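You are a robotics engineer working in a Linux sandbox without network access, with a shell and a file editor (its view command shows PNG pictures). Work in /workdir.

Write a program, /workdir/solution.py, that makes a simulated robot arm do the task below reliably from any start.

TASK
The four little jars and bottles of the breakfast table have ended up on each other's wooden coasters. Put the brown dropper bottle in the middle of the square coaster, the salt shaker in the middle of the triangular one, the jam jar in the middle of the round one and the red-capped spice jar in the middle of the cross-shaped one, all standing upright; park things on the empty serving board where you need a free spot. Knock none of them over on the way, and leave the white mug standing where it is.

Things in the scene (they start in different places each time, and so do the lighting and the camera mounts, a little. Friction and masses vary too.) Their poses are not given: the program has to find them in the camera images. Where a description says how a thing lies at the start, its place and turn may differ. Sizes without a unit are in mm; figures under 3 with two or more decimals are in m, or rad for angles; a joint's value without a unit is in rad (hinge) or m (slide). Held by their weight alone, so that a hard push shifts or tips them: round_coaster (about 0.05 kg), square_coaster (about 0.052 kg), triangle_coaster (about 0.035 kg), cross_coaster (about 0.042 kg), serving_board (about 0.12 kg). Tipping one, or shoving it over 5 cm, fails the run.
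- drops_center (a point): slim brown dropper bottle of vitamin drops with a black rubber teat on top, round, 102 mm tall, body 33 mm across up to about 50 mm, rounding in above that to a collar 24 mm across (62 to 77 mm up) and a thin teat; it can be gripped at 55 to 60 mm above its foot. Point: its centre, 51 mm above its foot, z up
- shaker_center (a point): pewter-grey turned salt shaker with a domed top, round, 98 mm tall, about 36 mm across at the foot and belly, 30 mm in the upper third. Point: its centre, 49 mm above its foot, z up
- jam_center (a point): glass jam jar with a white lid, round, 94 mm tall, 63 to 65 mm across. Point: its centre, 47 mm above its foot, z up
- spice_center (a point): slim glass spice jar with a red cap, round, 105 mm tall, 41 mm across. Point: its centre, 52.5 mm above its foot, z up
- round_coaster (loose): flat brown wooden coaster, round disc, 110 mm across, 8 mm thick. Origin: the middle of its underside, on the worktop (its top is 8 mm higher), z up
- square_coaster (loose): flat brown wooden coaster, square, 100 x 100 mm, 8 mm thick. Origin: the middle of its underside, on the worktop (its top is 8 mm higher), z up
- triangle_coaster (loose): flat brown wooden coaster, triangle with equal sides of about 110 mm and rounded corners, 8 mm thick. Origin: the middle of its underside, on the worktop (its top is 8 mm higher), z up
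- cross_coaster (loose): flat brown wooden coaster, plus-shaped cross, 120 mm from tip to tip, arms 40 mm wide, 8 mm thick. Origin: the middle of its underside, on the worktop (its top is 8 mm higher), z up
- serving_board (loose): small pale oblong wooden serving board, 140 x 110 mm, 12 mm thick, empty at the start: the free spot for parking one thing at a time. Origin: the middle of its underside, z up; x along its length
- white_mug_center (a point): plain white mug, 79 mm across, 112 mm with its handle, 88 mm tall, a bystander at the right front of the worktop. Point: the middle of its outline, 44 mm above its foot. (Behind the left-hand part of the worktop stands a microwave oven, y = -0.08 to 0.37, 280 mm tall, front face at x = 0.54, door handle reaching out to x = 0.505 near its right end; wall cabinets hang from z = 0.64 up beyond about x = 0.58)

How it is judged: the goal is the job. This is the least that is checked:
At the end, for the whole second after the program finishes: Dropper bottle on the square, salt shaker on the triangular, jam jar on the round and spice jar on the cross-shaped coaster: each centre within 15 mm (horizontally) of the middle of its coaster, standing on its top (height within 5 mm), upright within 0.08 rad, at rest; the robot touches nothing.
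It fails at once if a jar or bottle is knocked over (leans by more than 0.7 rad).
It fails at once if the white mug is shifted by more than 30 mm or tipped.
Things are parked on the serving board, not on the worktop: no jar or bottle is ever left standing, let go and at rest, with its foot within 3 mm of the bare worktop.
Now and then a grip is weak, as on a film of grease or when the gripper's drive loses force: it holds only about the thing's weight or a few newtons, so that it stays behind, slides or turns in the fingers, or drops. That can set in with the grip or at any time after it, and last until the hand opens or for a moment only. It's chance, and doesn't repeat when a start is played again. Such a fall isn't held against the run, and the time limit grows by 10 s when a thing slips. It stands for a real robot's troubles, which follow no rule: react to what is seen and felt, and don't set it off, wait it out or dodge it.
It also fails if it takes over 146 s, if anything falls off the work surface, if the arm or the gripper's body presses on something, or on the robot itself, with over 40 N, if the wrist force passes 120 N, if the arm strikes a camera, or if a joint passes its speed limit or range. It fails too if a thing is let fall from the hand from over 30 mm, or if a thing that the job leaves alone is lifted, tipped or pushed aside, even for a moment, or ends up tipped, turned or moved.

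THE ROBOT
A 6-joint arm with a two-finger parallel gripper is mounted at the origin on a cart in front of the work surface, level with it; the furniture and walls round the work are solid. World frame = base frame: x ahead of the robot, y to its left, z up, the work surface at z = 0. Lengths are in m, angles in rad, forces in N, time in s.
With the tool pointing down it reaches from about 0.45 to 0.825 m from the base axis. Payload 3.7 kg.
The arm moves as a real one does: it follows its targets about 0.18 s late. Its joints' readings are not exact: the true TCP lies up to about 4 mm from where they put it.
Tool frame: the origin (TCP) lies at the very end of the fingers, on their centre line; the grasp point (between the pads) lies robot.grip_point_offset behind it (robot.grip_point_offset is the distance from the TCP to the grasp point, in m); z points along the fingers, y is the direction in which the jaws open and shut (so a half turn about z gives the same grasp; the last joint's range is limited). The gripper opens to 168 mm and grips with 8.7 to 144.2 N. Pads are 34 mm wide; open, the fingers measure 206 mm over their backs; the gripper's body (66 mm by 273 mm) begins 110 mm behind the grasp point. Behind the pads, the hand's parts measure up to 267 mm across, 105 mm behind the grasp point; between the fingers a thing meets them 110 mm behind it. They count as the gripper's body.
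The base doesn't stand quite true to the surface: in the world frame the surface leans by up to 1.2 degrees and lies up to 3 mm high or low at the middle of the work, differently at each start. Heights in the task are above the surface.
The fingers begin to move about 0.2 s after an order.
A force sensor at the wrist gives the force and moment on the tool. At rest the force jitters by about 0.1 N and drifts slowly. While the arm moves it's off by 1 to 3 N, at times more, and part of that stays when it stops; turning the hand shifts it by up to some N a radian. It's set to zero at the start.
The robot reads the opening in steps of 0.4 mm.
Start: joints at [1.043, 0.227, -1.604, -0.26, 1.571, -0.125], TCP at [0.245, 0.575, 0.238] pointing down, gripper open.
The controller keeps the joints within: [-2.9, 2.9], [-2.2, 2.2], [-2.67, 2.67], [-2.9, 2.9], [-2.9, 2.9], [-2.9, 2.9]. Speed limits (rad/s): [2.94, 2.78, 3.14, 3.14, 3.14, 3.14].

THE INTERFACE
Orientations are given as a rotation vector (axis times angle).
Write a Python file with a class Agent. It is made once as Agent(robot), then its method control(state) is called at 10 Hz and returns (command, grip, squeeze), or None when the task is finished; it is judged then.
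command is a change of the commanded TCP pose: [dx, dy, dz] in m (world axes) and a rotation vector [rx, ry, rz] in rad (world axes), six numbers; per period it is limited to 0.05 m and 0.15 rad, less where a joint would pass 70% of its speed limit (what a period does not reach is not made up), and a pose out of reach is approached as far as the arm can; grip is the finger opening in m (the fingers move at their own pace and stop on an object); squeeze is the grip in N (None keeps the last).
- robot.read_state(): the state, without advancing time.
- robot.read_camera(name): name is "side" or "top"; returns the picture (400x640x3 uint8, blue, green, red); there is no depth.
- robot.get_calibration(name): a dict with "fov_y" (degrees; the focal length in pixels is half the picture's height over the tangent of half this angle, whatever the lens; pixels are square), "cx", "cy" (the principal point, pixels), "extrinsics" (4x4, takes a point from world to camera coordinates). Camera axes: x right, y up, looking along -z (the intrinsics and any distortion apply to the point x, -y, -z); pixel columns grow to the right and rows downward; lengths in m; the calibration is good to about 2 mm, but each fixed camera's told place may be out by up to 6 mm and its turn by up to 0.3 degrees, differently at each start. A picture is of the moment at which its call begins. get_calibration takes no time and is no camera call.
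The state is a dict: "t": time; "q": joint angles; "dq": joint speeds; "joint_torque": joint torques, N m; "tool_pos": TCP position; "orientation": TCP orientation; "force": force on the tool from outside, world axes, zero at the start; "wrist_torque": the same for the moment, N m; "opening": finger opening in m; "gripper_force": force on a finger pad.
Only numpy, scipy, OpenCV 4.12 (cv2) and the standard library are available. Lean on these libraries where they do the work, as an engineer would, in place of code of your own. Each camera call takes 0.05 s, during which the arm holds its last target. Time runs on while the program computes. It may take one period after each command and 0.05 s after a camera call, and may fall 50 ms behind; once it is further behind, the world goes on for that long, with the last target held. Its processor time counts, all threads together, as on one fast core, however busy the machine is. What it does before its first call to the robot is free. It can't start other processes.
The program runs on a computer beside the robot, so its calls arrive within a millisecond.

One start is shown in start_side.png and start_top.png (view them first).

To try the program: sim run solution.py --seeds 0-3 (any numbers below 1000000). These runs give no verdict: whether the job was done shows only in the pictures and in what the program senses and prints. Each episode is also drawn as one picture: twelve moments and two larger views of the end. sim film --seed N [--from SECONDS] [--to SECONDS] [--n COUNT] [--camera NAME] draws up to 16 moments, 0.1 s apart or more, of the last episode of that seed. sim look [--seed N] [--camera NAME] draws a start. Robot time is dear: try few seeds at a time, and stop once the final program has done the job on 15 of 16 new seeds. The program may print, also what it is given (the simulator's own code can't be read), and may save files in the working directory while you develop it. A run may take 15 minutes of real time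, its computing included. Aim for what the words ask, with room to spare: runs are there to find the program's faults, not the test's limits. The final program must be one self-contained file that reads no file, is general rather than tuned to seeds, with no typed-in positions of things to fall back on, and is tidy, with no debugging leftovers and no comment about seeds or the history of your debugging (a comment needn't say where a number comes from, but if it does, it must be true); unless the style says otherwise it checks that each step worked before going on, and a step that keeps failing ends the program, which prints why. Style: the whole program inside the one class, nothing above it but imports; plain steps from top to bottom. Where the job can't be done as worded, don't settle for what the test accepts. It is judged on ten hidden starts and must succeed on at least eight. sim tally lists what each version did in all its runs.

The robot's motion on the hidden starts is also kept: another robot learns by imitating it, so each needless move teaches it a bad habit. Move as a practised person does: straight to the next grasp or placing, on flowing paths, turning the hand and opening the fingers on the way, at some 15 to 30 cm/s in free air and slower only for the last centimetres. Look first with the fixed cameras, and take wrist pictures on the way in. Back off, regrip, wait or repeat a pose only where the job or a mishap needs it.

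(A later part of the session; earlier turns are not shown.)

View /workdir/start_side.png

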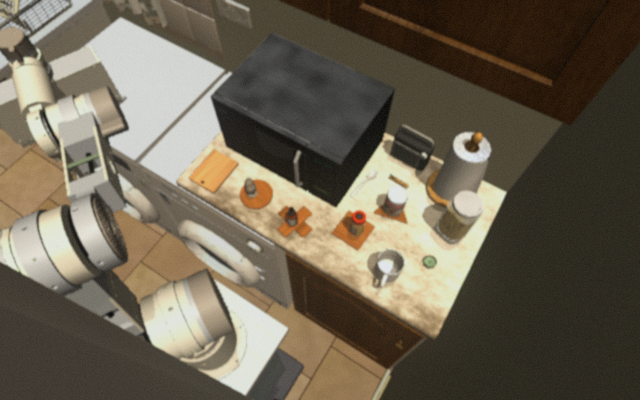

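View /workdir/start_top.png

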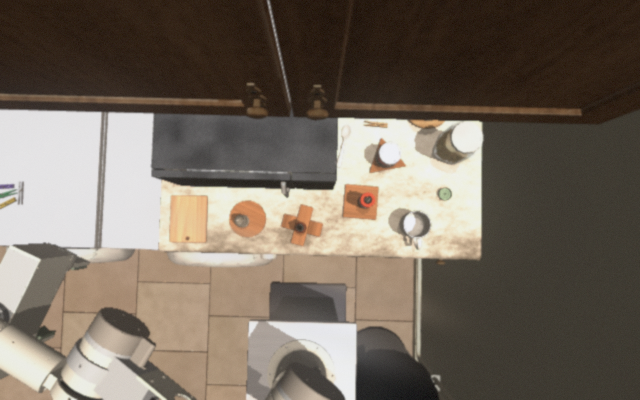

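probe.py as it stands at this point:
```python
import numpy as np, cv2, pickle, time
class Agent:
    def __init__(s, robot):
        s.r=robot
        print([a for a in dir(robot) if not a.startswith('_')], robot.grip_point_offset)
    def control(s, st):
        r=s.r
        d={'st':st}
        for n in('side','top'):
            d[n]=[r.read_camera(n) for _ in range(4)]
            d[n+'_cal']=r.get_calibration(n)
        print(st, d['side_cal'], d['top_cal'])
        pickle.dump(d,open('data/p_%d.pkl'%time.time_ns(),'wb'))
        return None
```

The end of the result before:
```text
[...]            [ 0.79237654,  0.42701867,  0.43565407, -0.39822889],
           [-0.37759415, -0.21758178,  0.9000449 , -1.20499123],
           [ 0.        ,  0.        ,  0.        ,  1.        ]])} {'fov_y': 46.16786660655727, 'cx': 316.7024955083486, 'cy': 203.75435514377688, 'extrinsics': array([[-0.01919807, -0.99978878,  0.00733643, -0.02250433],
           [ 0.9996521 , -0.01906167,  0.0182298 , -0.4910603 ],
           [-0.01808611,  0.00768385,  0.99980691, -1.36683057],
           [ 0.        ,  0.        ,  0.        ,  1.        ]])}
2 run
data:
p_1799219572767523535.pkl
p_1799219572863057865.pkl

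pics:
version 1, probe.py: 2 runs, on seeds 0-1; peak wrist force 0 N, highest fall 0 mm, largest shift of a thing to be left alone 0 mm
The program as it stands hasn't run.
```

```bash
cd /workdir; sim run probe.py --seeds 2-19 | grep -c ran; ls data pics; cat > load.py <<'E'
import pickle,glob,numpy as np,cv2
D=[pickle.load(open(f,'rb')) for f in sorted(glob.glob('/workdir/data/p_*.pkl'))]
E
python3 -c "
from load import *
for i,d in enumerate(D):
  for n in ('side','top'):
    E=d[n+'_cal']['extrinsics']; print(i,n,np.round(-E[:3,:3].T@E[:3,3],3),end=' ')
  print(np.std(d['top'][0].astype(float)-d['top'][1]),d['top'][0].mean())
for n,(a,b,c,e) in (('top',(110,270,150,500)),('side',(120,310,170,500))):
  t=[cv2.resize(np.mean(d[n],0).astype('uint8')[a:b,c:e],None,fx=2,fy=2,interpolation=cv2.INTER_CUBIC) for d in D]
  for k in range(2):
    cv2.imwrite('m_%s%d.png'%(n,k),np.vstack([np.hstack(t[i:i+2]) for i in range(k*10,k*10+10,2)]))
"
```

```text
18
data:
p_1799219572767523535.pkl
p_1799219572863057865.pkl
p_1799219594292852401.pkl
p_1799219594630824360.pkl
p_1799219597042367565.pkl
p_1799219597265352714.pkl
p_1799219610464475407.pkl
p_1799219614299595390.pkl
p_1799219614594287809.pkl
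p_1799219614931903623.pkl
p_1799219624628327503.pkl
p_1799219628086302306.pkl
p_1799219628208333844.pkl
p_1799219630594107985.pkl
p_1799219637804189424.pkl
p_1799219643906386520.pkl
p_1799219644525345940.pkl
p_1799219645663450098.pkl
p_1799219650515601962.pkl
p_1799219654621639966.pkl

pics:
0 side [-0.002 -0.344  1.255] 0 top [ 0.466 -0.021  1.376] 2.481761335784063 110.02722265625
1 side [-0.04  -0.364  1.222] 1 top [ 0.444 -0.028  1.382] 2.3298009888622206 116.49306119791666
2 side [-0.065 -0.36   1.222] 2 top [ 0.417 -0.039  1.395] 2.3876806930573085 111.9734921875
3 side [-0.022 -0.367  1.234] 3 top [ 0.424 -0.05   1.403] 2.714272242712812 108.97776041666667
4 side [-0.019 -0.34   1.257] 4 top [ 0.461 -0.02   1.375] 2.724141853391752 102.68120703125
5 side [-0.011 -0.377  1.225] 5 top [ 0.42  -0.049  1.401] 2.8038412565027047 102.45375520833333
6 side [-0.02  -0.36   1.256] 6 top [ 0.447 -0.048  1.406] 2.5795169959217716 105.15125520833334
7 side [-0.05  -0.389  1.208] 7 top [ 0.431 -0.036  1.372] 2.764375790286408 100.967890625
8 side [-0.005 -0.361  1.238] 8 top [ 0.436 -0.019  1.399] 2.66452660359503 107.21308984375
9 side [-0.003 -0.34   1.244] 9 top [ 0.428 -0.016  1.394] 2.68195783098526 105.77681119791667
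10 side [-0.009 -0.339  1.229] 10 top [ 0.451 -0.039  1.408] 2.2343368787233246 115.8274375
11 side [-0.034 -0.35   1.24 ] 11 top [ 0.406 -0.019  1.404] 2.721923852646927 104.23490885416666
12 side [-0.045 -0.345  1.223] 12 top [ 0.41  -0.017  1.369] 2.531454438302179 113.06431119791667
13 side [ 1.000e-03 -3.750e-01  1.231e+00] 13 top [ 0.459 -0.046  1.382] 2.2699454004380777 113.96323697916667
14 side [-0.019 -0.327  1.224] 14 top [ 0.407 -0.018  1.372] 2.313213014212507 112.86415755208333
15 side [-0.036 -0.39   1.235] 15 top [ 0.434 -0.038  1.371] 2.605239557068113 101.99584375
16 side [-0.012 -0.386  1.231] 16 top [ 0.418 -0.061  1.369] 2.5555591199065337 108.688625
17 side [-0.003 -0.349  1.248] 17 top [ 0.421 -0.018  1.407] 2.723520333739772 105.67792578125
18 side [-0.056 -0.357  1.248] 18 top [ 0.391 -0.041  1.398] 2.4532264752235977 107.70379947916666
19 side [-0.046 -0.348  1.217] 19 top [ 0.409 -0.048  1.4  ] 2.433777339132446 108.92477213541666
```

View /workdir/m_top0.png

View /workdir/m_top1.png

View /workdir/m_side0.png

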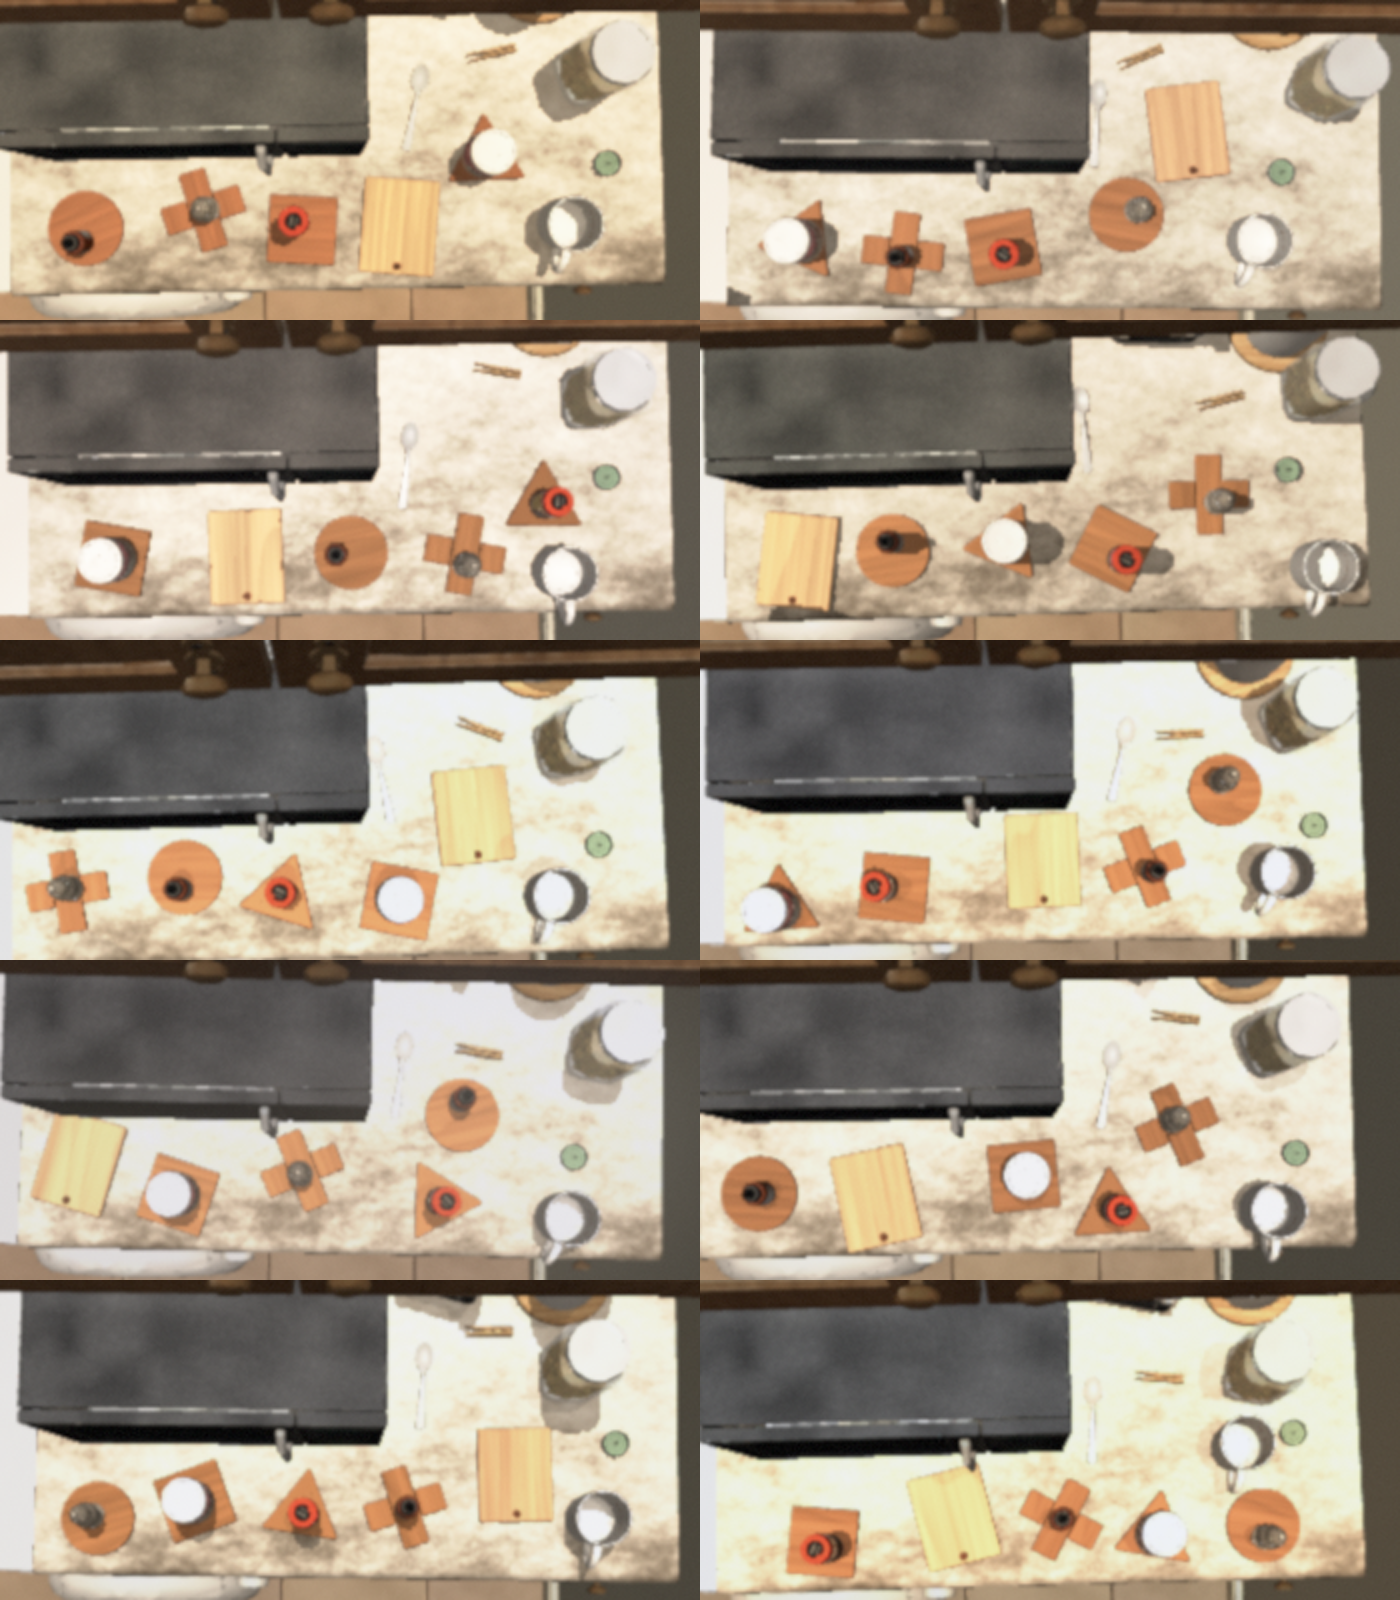

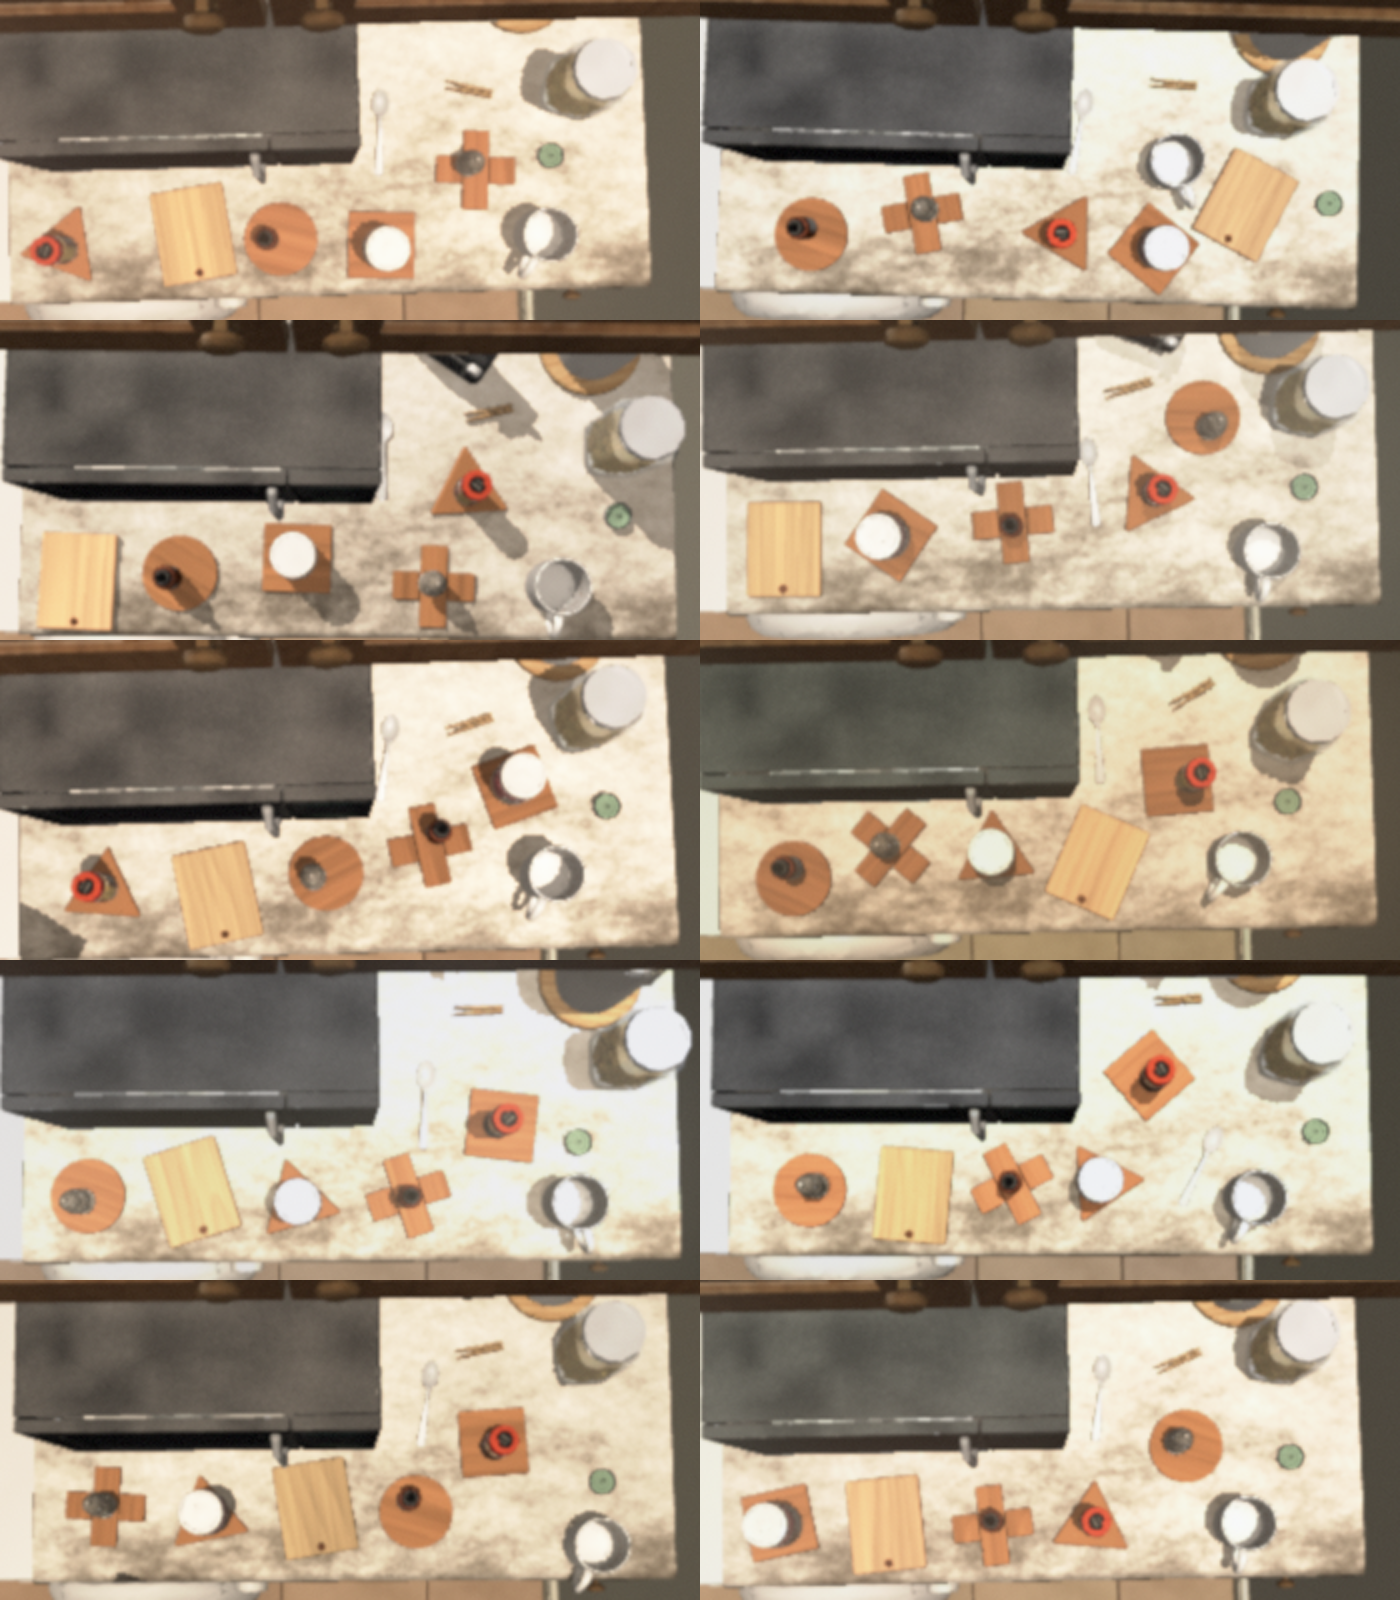

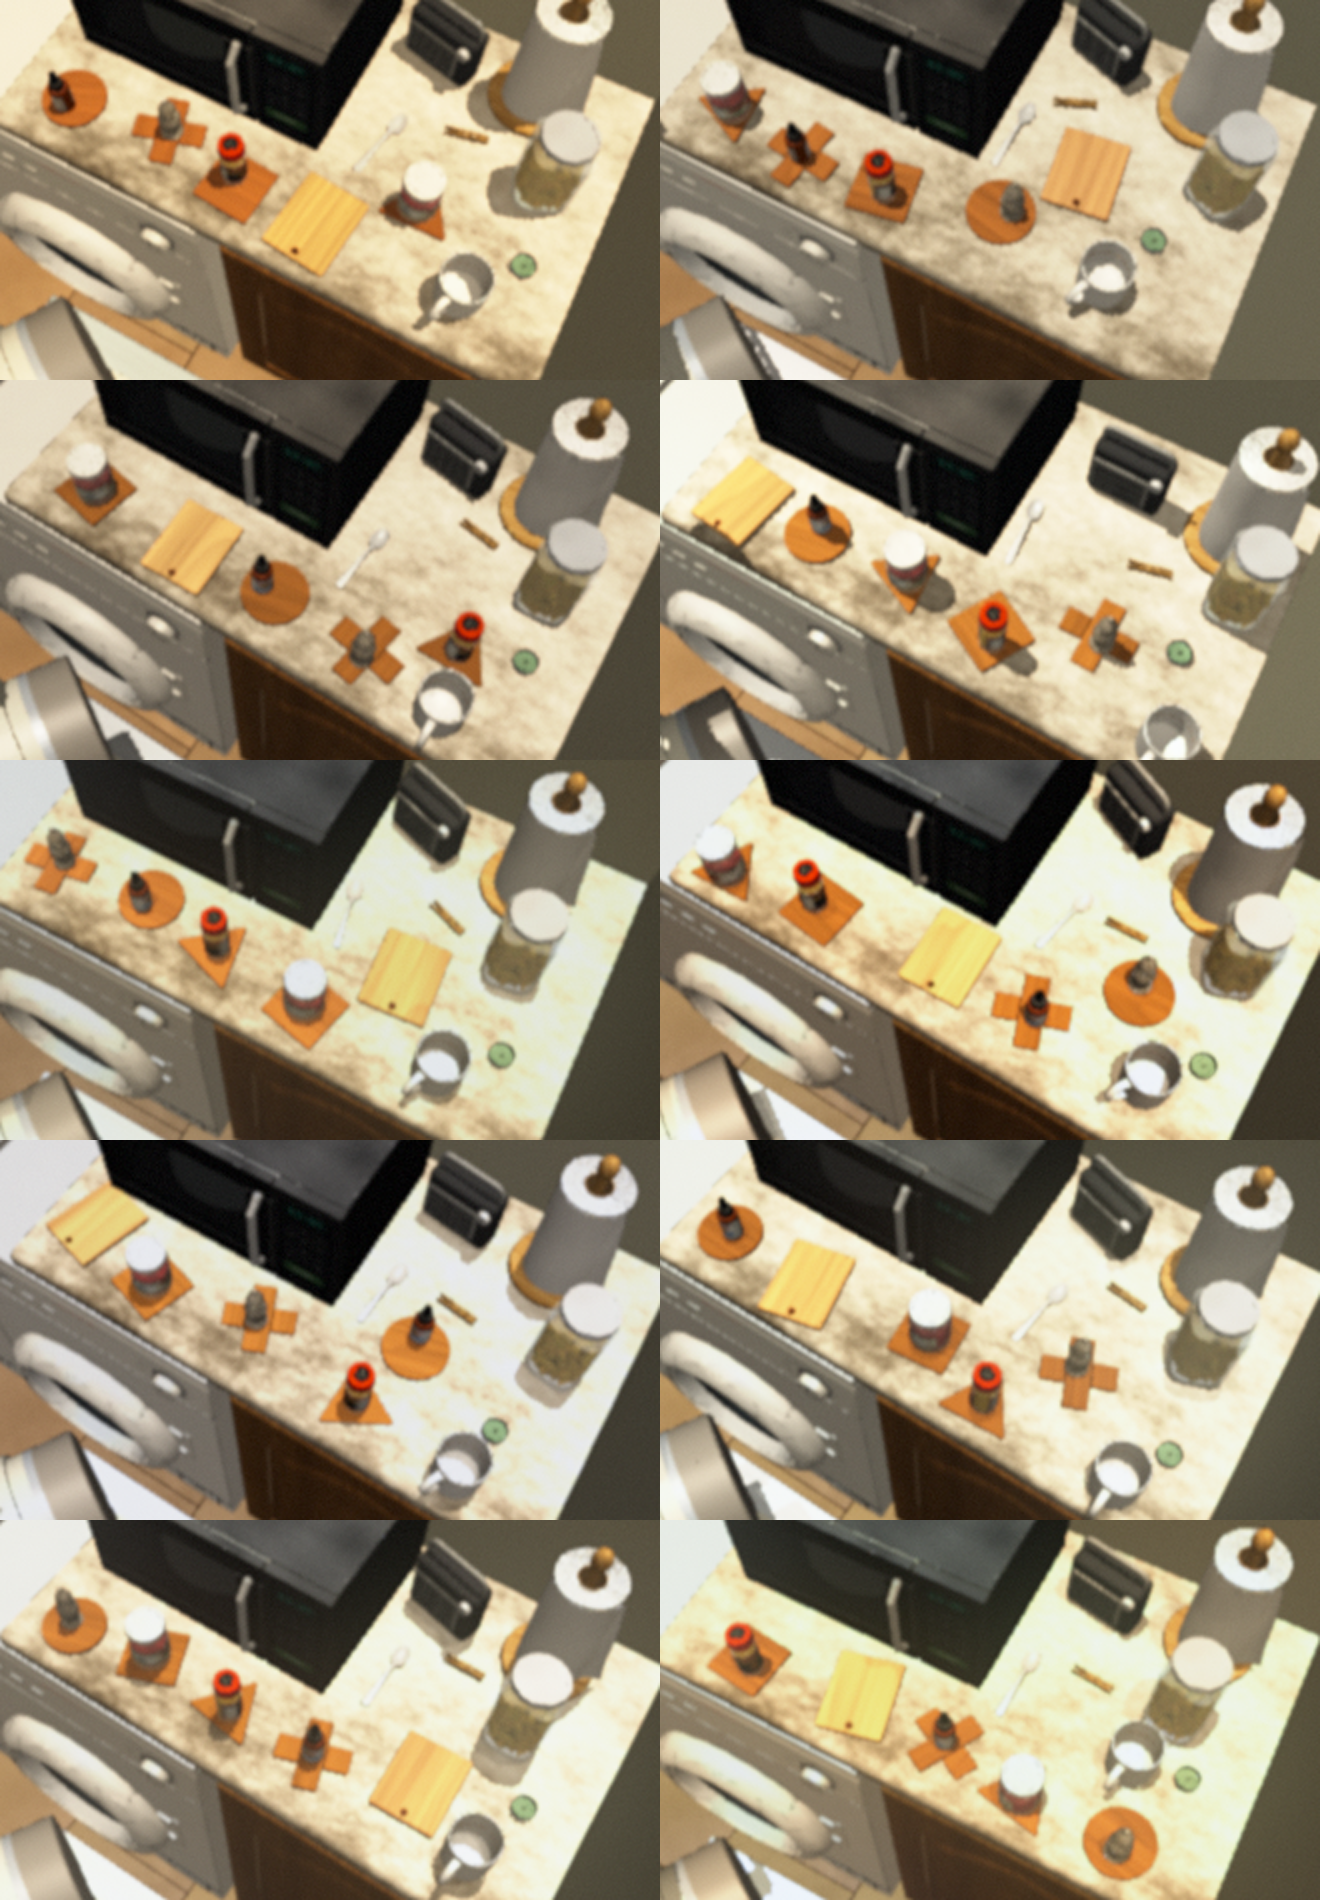

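```bash
cd /workdir; cat >> load.py <<'E'
def proj(cal,P):
    E=cal['extrinsics']; c=np.asarray(P)@E[:3,:3].T+E[:3,3]; f=200/np.tan(np.radians(cal['fov_y'])/2)
    return np.stack([cal['cx']+f*c[...,0]/-c[...,2],cal['cy']-f*c[...,1]/-c[...,2]],-1)
def ortho(d,n,z,res=0.001,xr=(0.9,0.3),yr=(0.5,-0.62)):
    X,Y=np.meshgrid(np.arange(xr[0],xr[1],-res),np.arange(yr[0],yr[1],-res),indexing='ij')
    uv=proj(d[n+'_cal'],np.stack([X,Y,0*X+z],-1)).astype('f4')
    return cv2.remap(np.mean(d[n],0).astype('f4'),uv[...,0],uv[...,1],cv2.INTER_CUBIC).clip(0,255).astype('uint8')
E
python3 -c "
from load import *
R=[]
for i in (0,13,11):
  r=[]
  for n in ('top','side'):
    o=ortho(D[i],n,0.008)
    for k in range(0,600,100): cv2.line(o,(0,k),(1200,k),(255,0,0),1); cv2.putText(o,'%.1f'%(0.9-k/1000),(0,k+12),0,.4,(0,255,0))
    for k in range(0,1120,100): cv2.line(o,(k,0),(k,600),(255,0,0),1); cv2.putText(o,'%.1f'%(0.5-k/1000),(k,590),0,.4,(0,255,0))
    r.append(o)
  R.append(np.hstack(r))
cv2.imwrite('o.png',np.vstack(R))
cv2.imwrite('big.png',np.vstack([cv2.resize(np.mean(D[0][n],0).astype('uint8'),None,fx=2.5,fy=2.5,interpolation=cv2.INTER_CUBIC) for n in ('top','side')]))
"
```

View /workdir/o.png

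View /workdir/big.png

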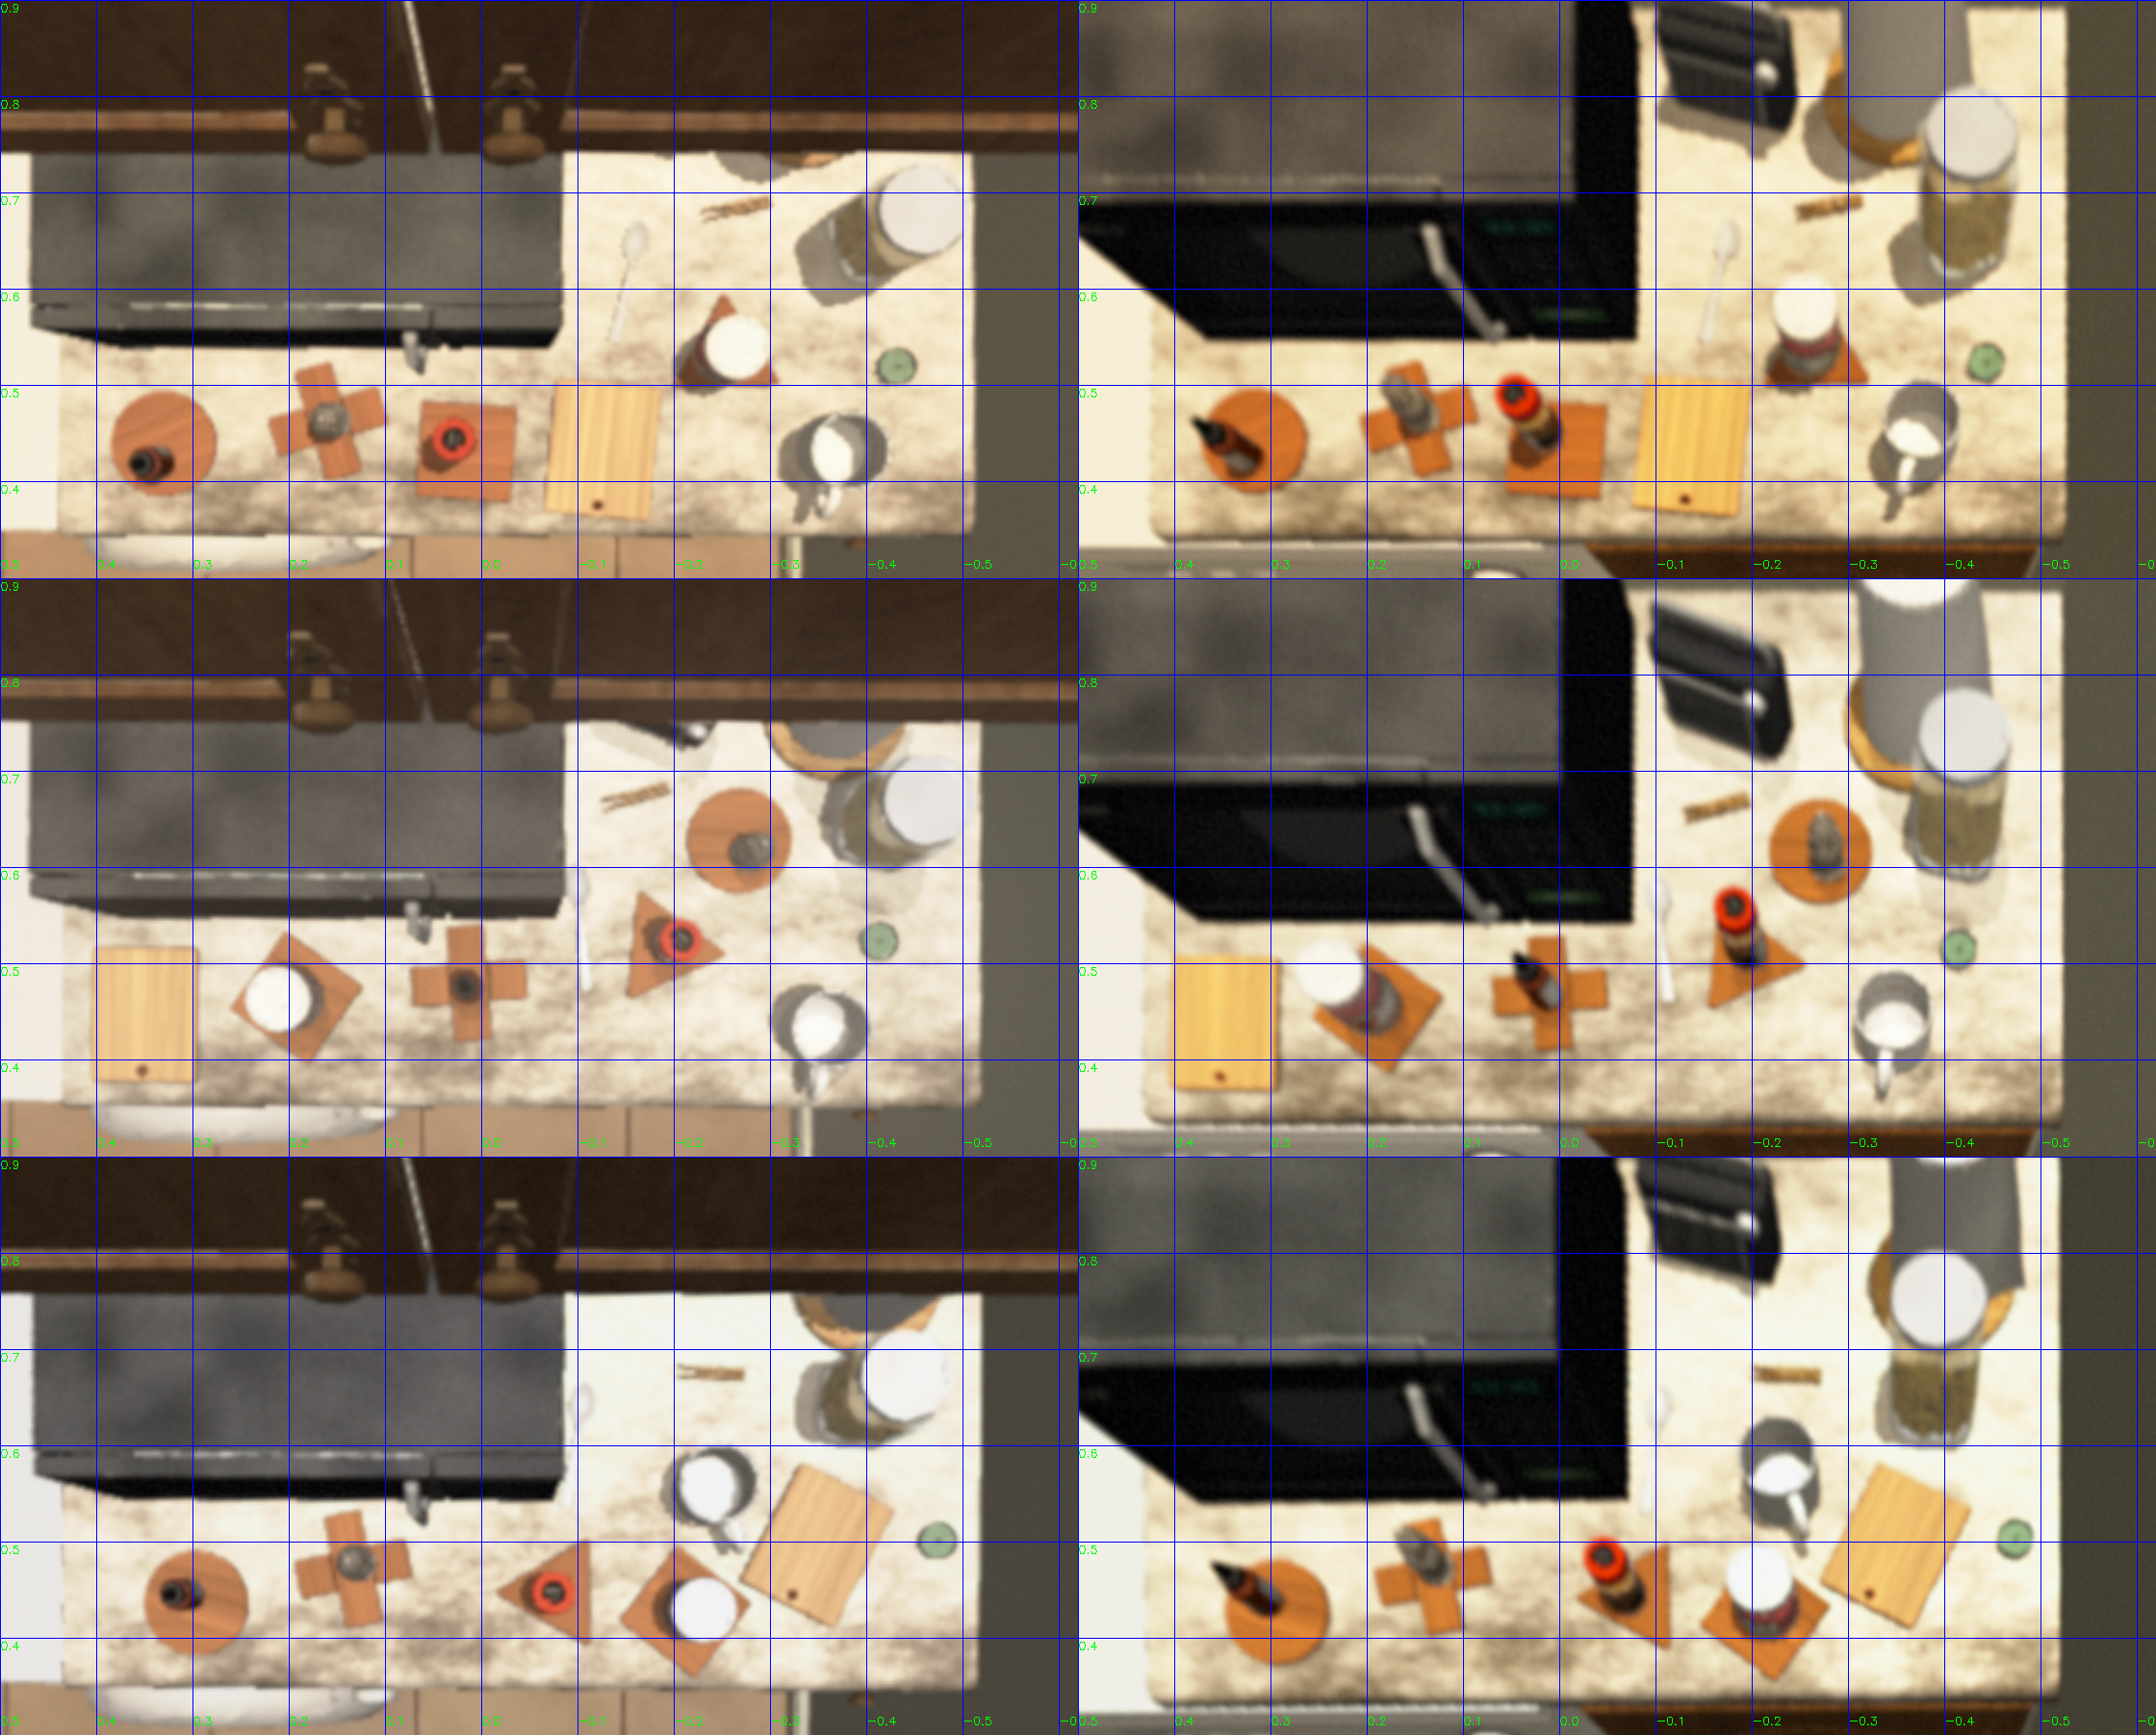

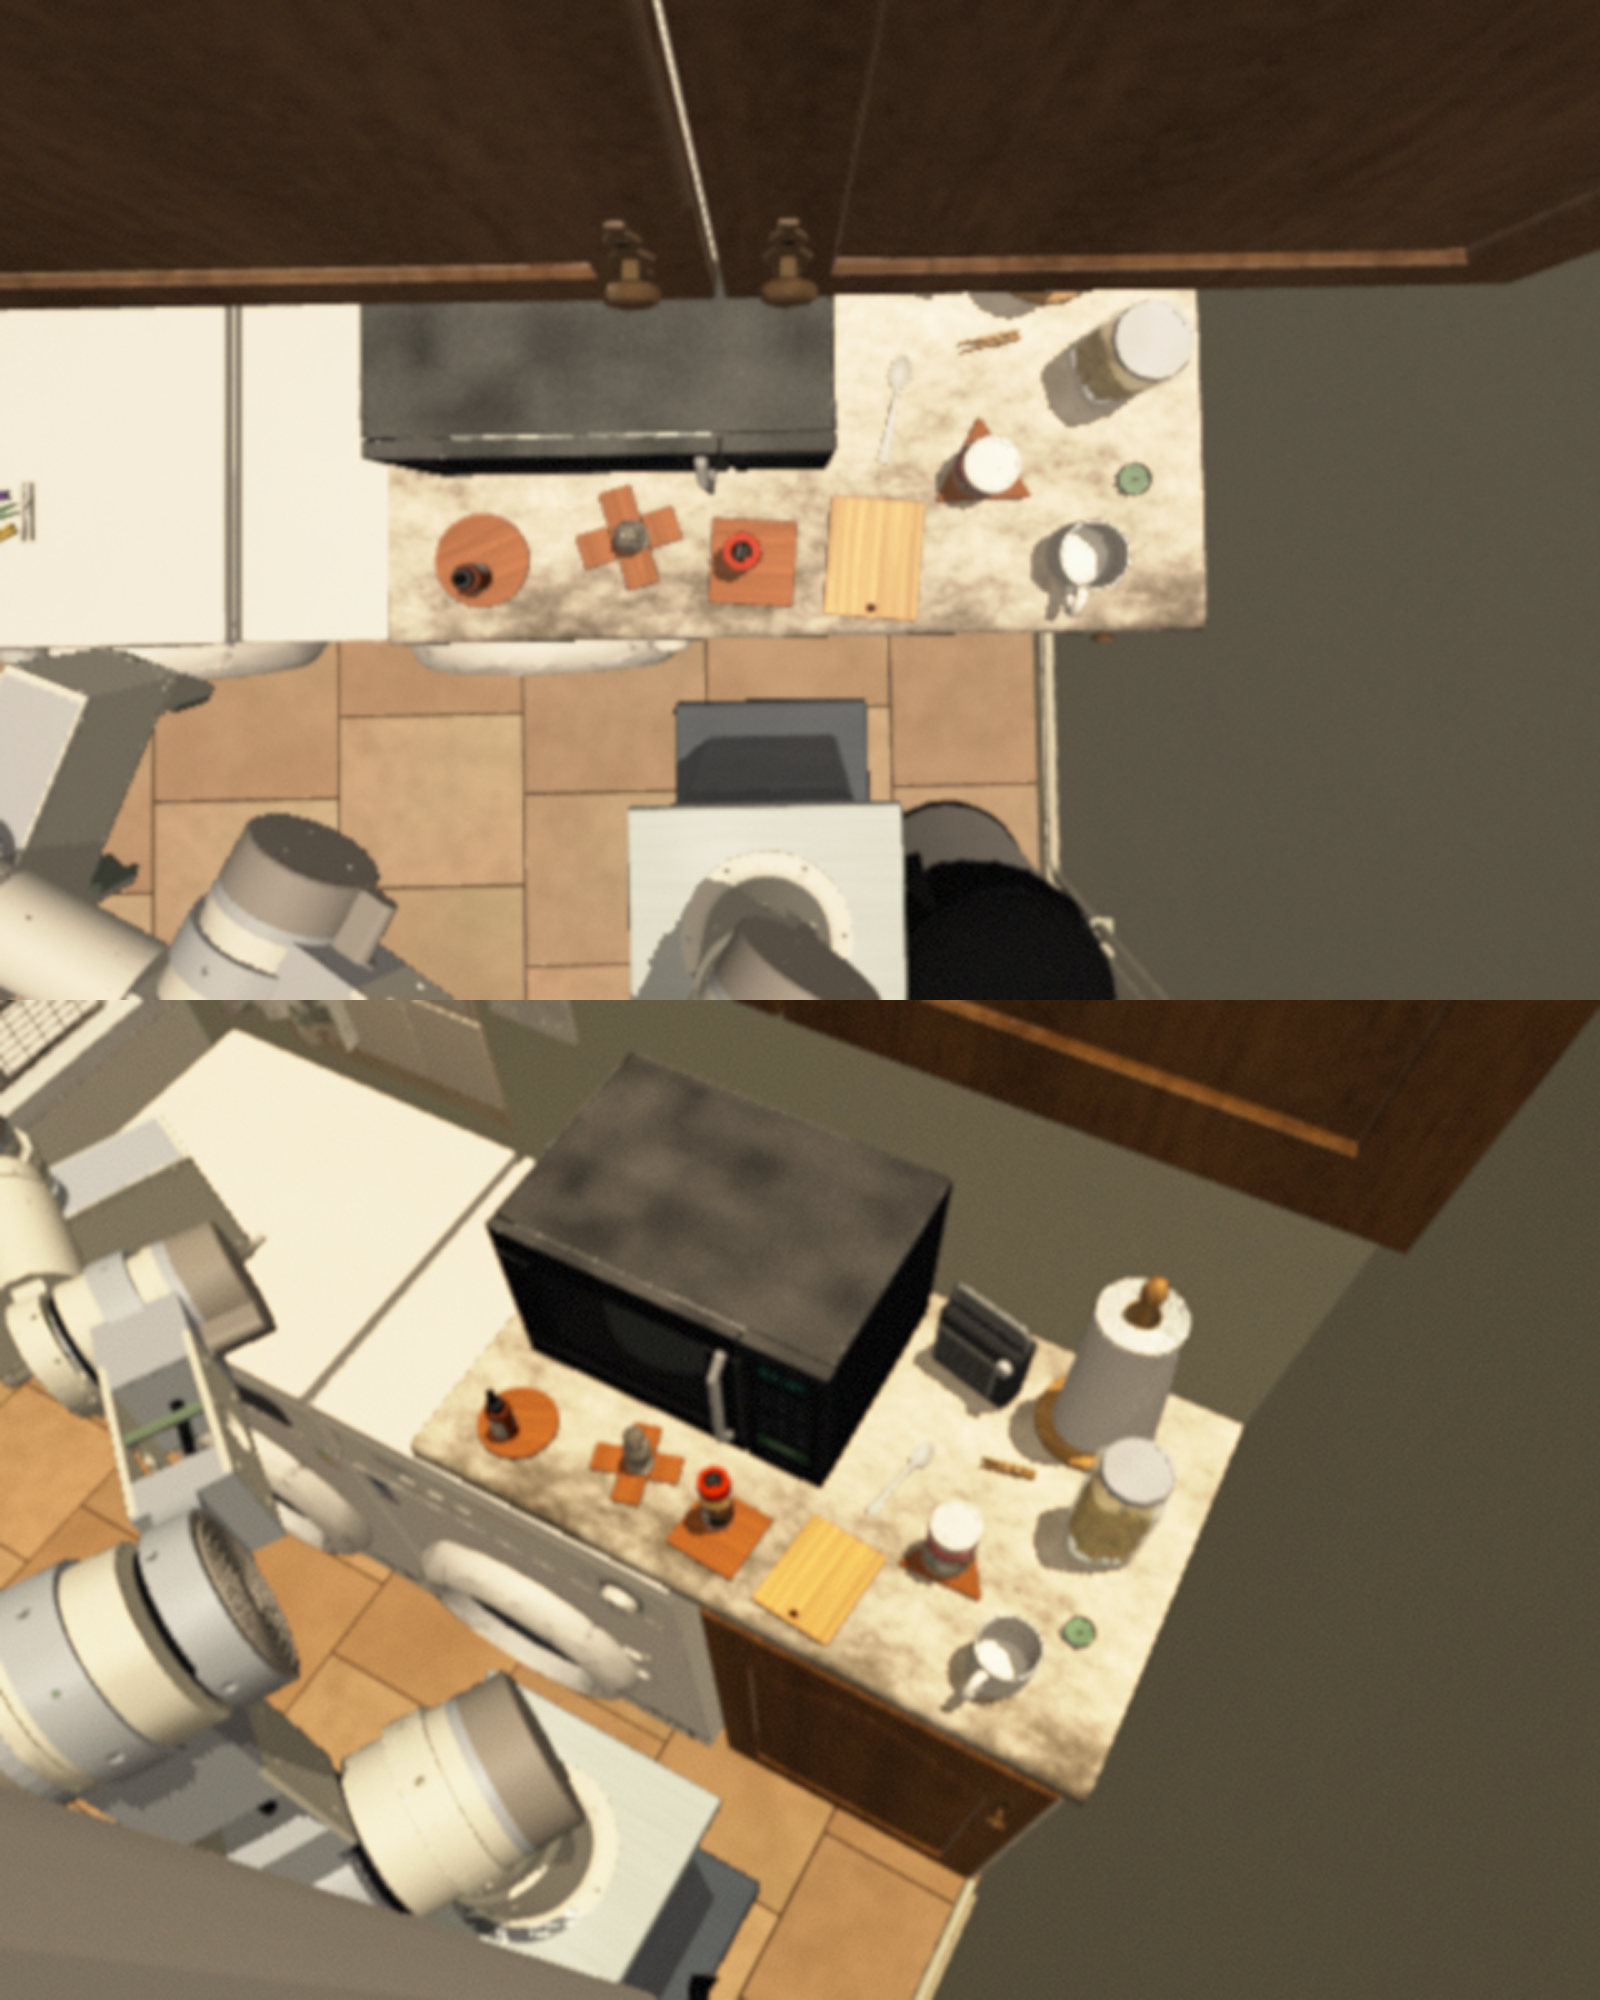

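```bash
cd /workdir; cat > probe2.py <<'E'
import numpy as np, cv2, pickle, time
from scipy.spatial.transform import Rotation as R
def ori(yaw,tilt,roll=0): return R.from_euler('z',yaw)*R.from_euler('y',-tilt)*R.from_euler('x',np.pi+roll)
class Agent:
    def __init__(s, robot):
        s.r=robot; s.g=s.run(); s.log=[]; s.pics=[]
    def control(s, st):
        s.st=st
        o=next(s.g,None)
        s.log.append((st,s.p.copy(),o))
        if o is None: pickle.dump((s.log,s.pics,{n:s.r.get_calibration(n) for n in('side','top')}),open('data/k.pkl','wb'))
        return o
    def go(s,p,r,n,g):
        p0,r0=s.p,s.R; w=(r*r0.inv()).as_rotvec()
        for k in range(1,n+1):
            u=k/n;u=u*u*(3-2*u)
            pn=p0+(np.array(p)-p0)*u; rn=R.from_rotvec(w*u)*r0
            c=np.r_[pn-s.p,(rn*s.R.inv()).as_rotvec()]; s.p,s.R=pn,rn
            yield c,g,20
        for k in range(6): yield np.zeros(6),g,20
        s.pics.append((s.st,{n:s.r.read_camera(n) for n in('side','top')}))
        print(np.round(s.st['t'],2),np.round(s.st['tool_pos']-s.p,4),s.st['q'].round(2),s.st['force'].round(2),s.st['opening'],s.st['gripper_force'])
    def run(s):
        s.p=s.st['tool_pos'].copy(); s.R=R.from_rotvec(s.st['orientation'])
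        yield from s.go([.38,.42,.22],ori(.3,.3,.3),14,.168)
        yield from s.go([.44,.25,.17],ori(0,0),14,.06)
        yield from s.go([.44,0,.17],ori(0,0),14,.0)
        yield from s.go([.44,0,.15],ori(0,.25),10,.1)
        yield from s.go([.46,-.3,.17],ori(0,.25),16,.06)
        yield from s.go([.52,-.27,.17],ori(-1.2,0),16,.168)
E
sim run probe2.py --seeds 0; ls pics
python3 -c "
from load import *
L,P,C=pickle.load(open('data/k.pkl','rb'))
o=[]
for st,im in P:
  for n in im:
    u=proj(C[n],st['tool_pos']); cv2.circle(im[n],tuple(int(x) for x in u),2,(0,255,0),-1)
  o.append(np.hstack([im['side'],im['top']]))
cv2.imwrite('o.png',np.vstack(o[1:]))
"
```

View /workdir/o.png

```text
seed 0: ran (13.9 s)
  peaks (forces smoothed over 0.04 s; joint_speed as a share of its limit): {'wrist_N': 1.53, 'joint_speed': 0.41}
  printed:
    2.0 [-0.0002  0.0005  0.0004] [ 0.58 -0.05 -2.36 -1.11  1.78  0.27] [ 1.73 -0.8   0.49] 0.167926 0.0
    4.1 [-0.0001  0.0004  0.0002] [ 0.36 -0.04 -2.13 -0.52  1.57  0.36] [ 1.51 -1.59 -0.18] 0.05984 0.0
    6.2 [0.0001 0.0004 0.0002] [-0.18 -0.26 -2.31 -0.48  1.57 -0.18] [ 1.94 -1.4  -0.26] 0.000374 0.0
    7.9 [0.0002 0.0002 0.0003] [-0.22 -0.3  -2.66 -1.03  1.62 -0.21] [ 2.05 -1.27  0.39] 0.099858 0.0
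    10.2 [0.0002 0.0005 0.0003] [-0.83  0.01 -2.26 -0.87  1.75 -0.81] [ 1.67 -1.69  0.56] 0.05984 0.0
    12.5 [0.     0.0001 0.0003] [-0.61  0.19 -1.87 -0.5   1.57  0.59] [ 0.65 -3.99  0.  ] 0.167926 0.0
seed 0 drawn, picture: /workdir/pics/film_21_0.png
1 run
film_21_0.png
```

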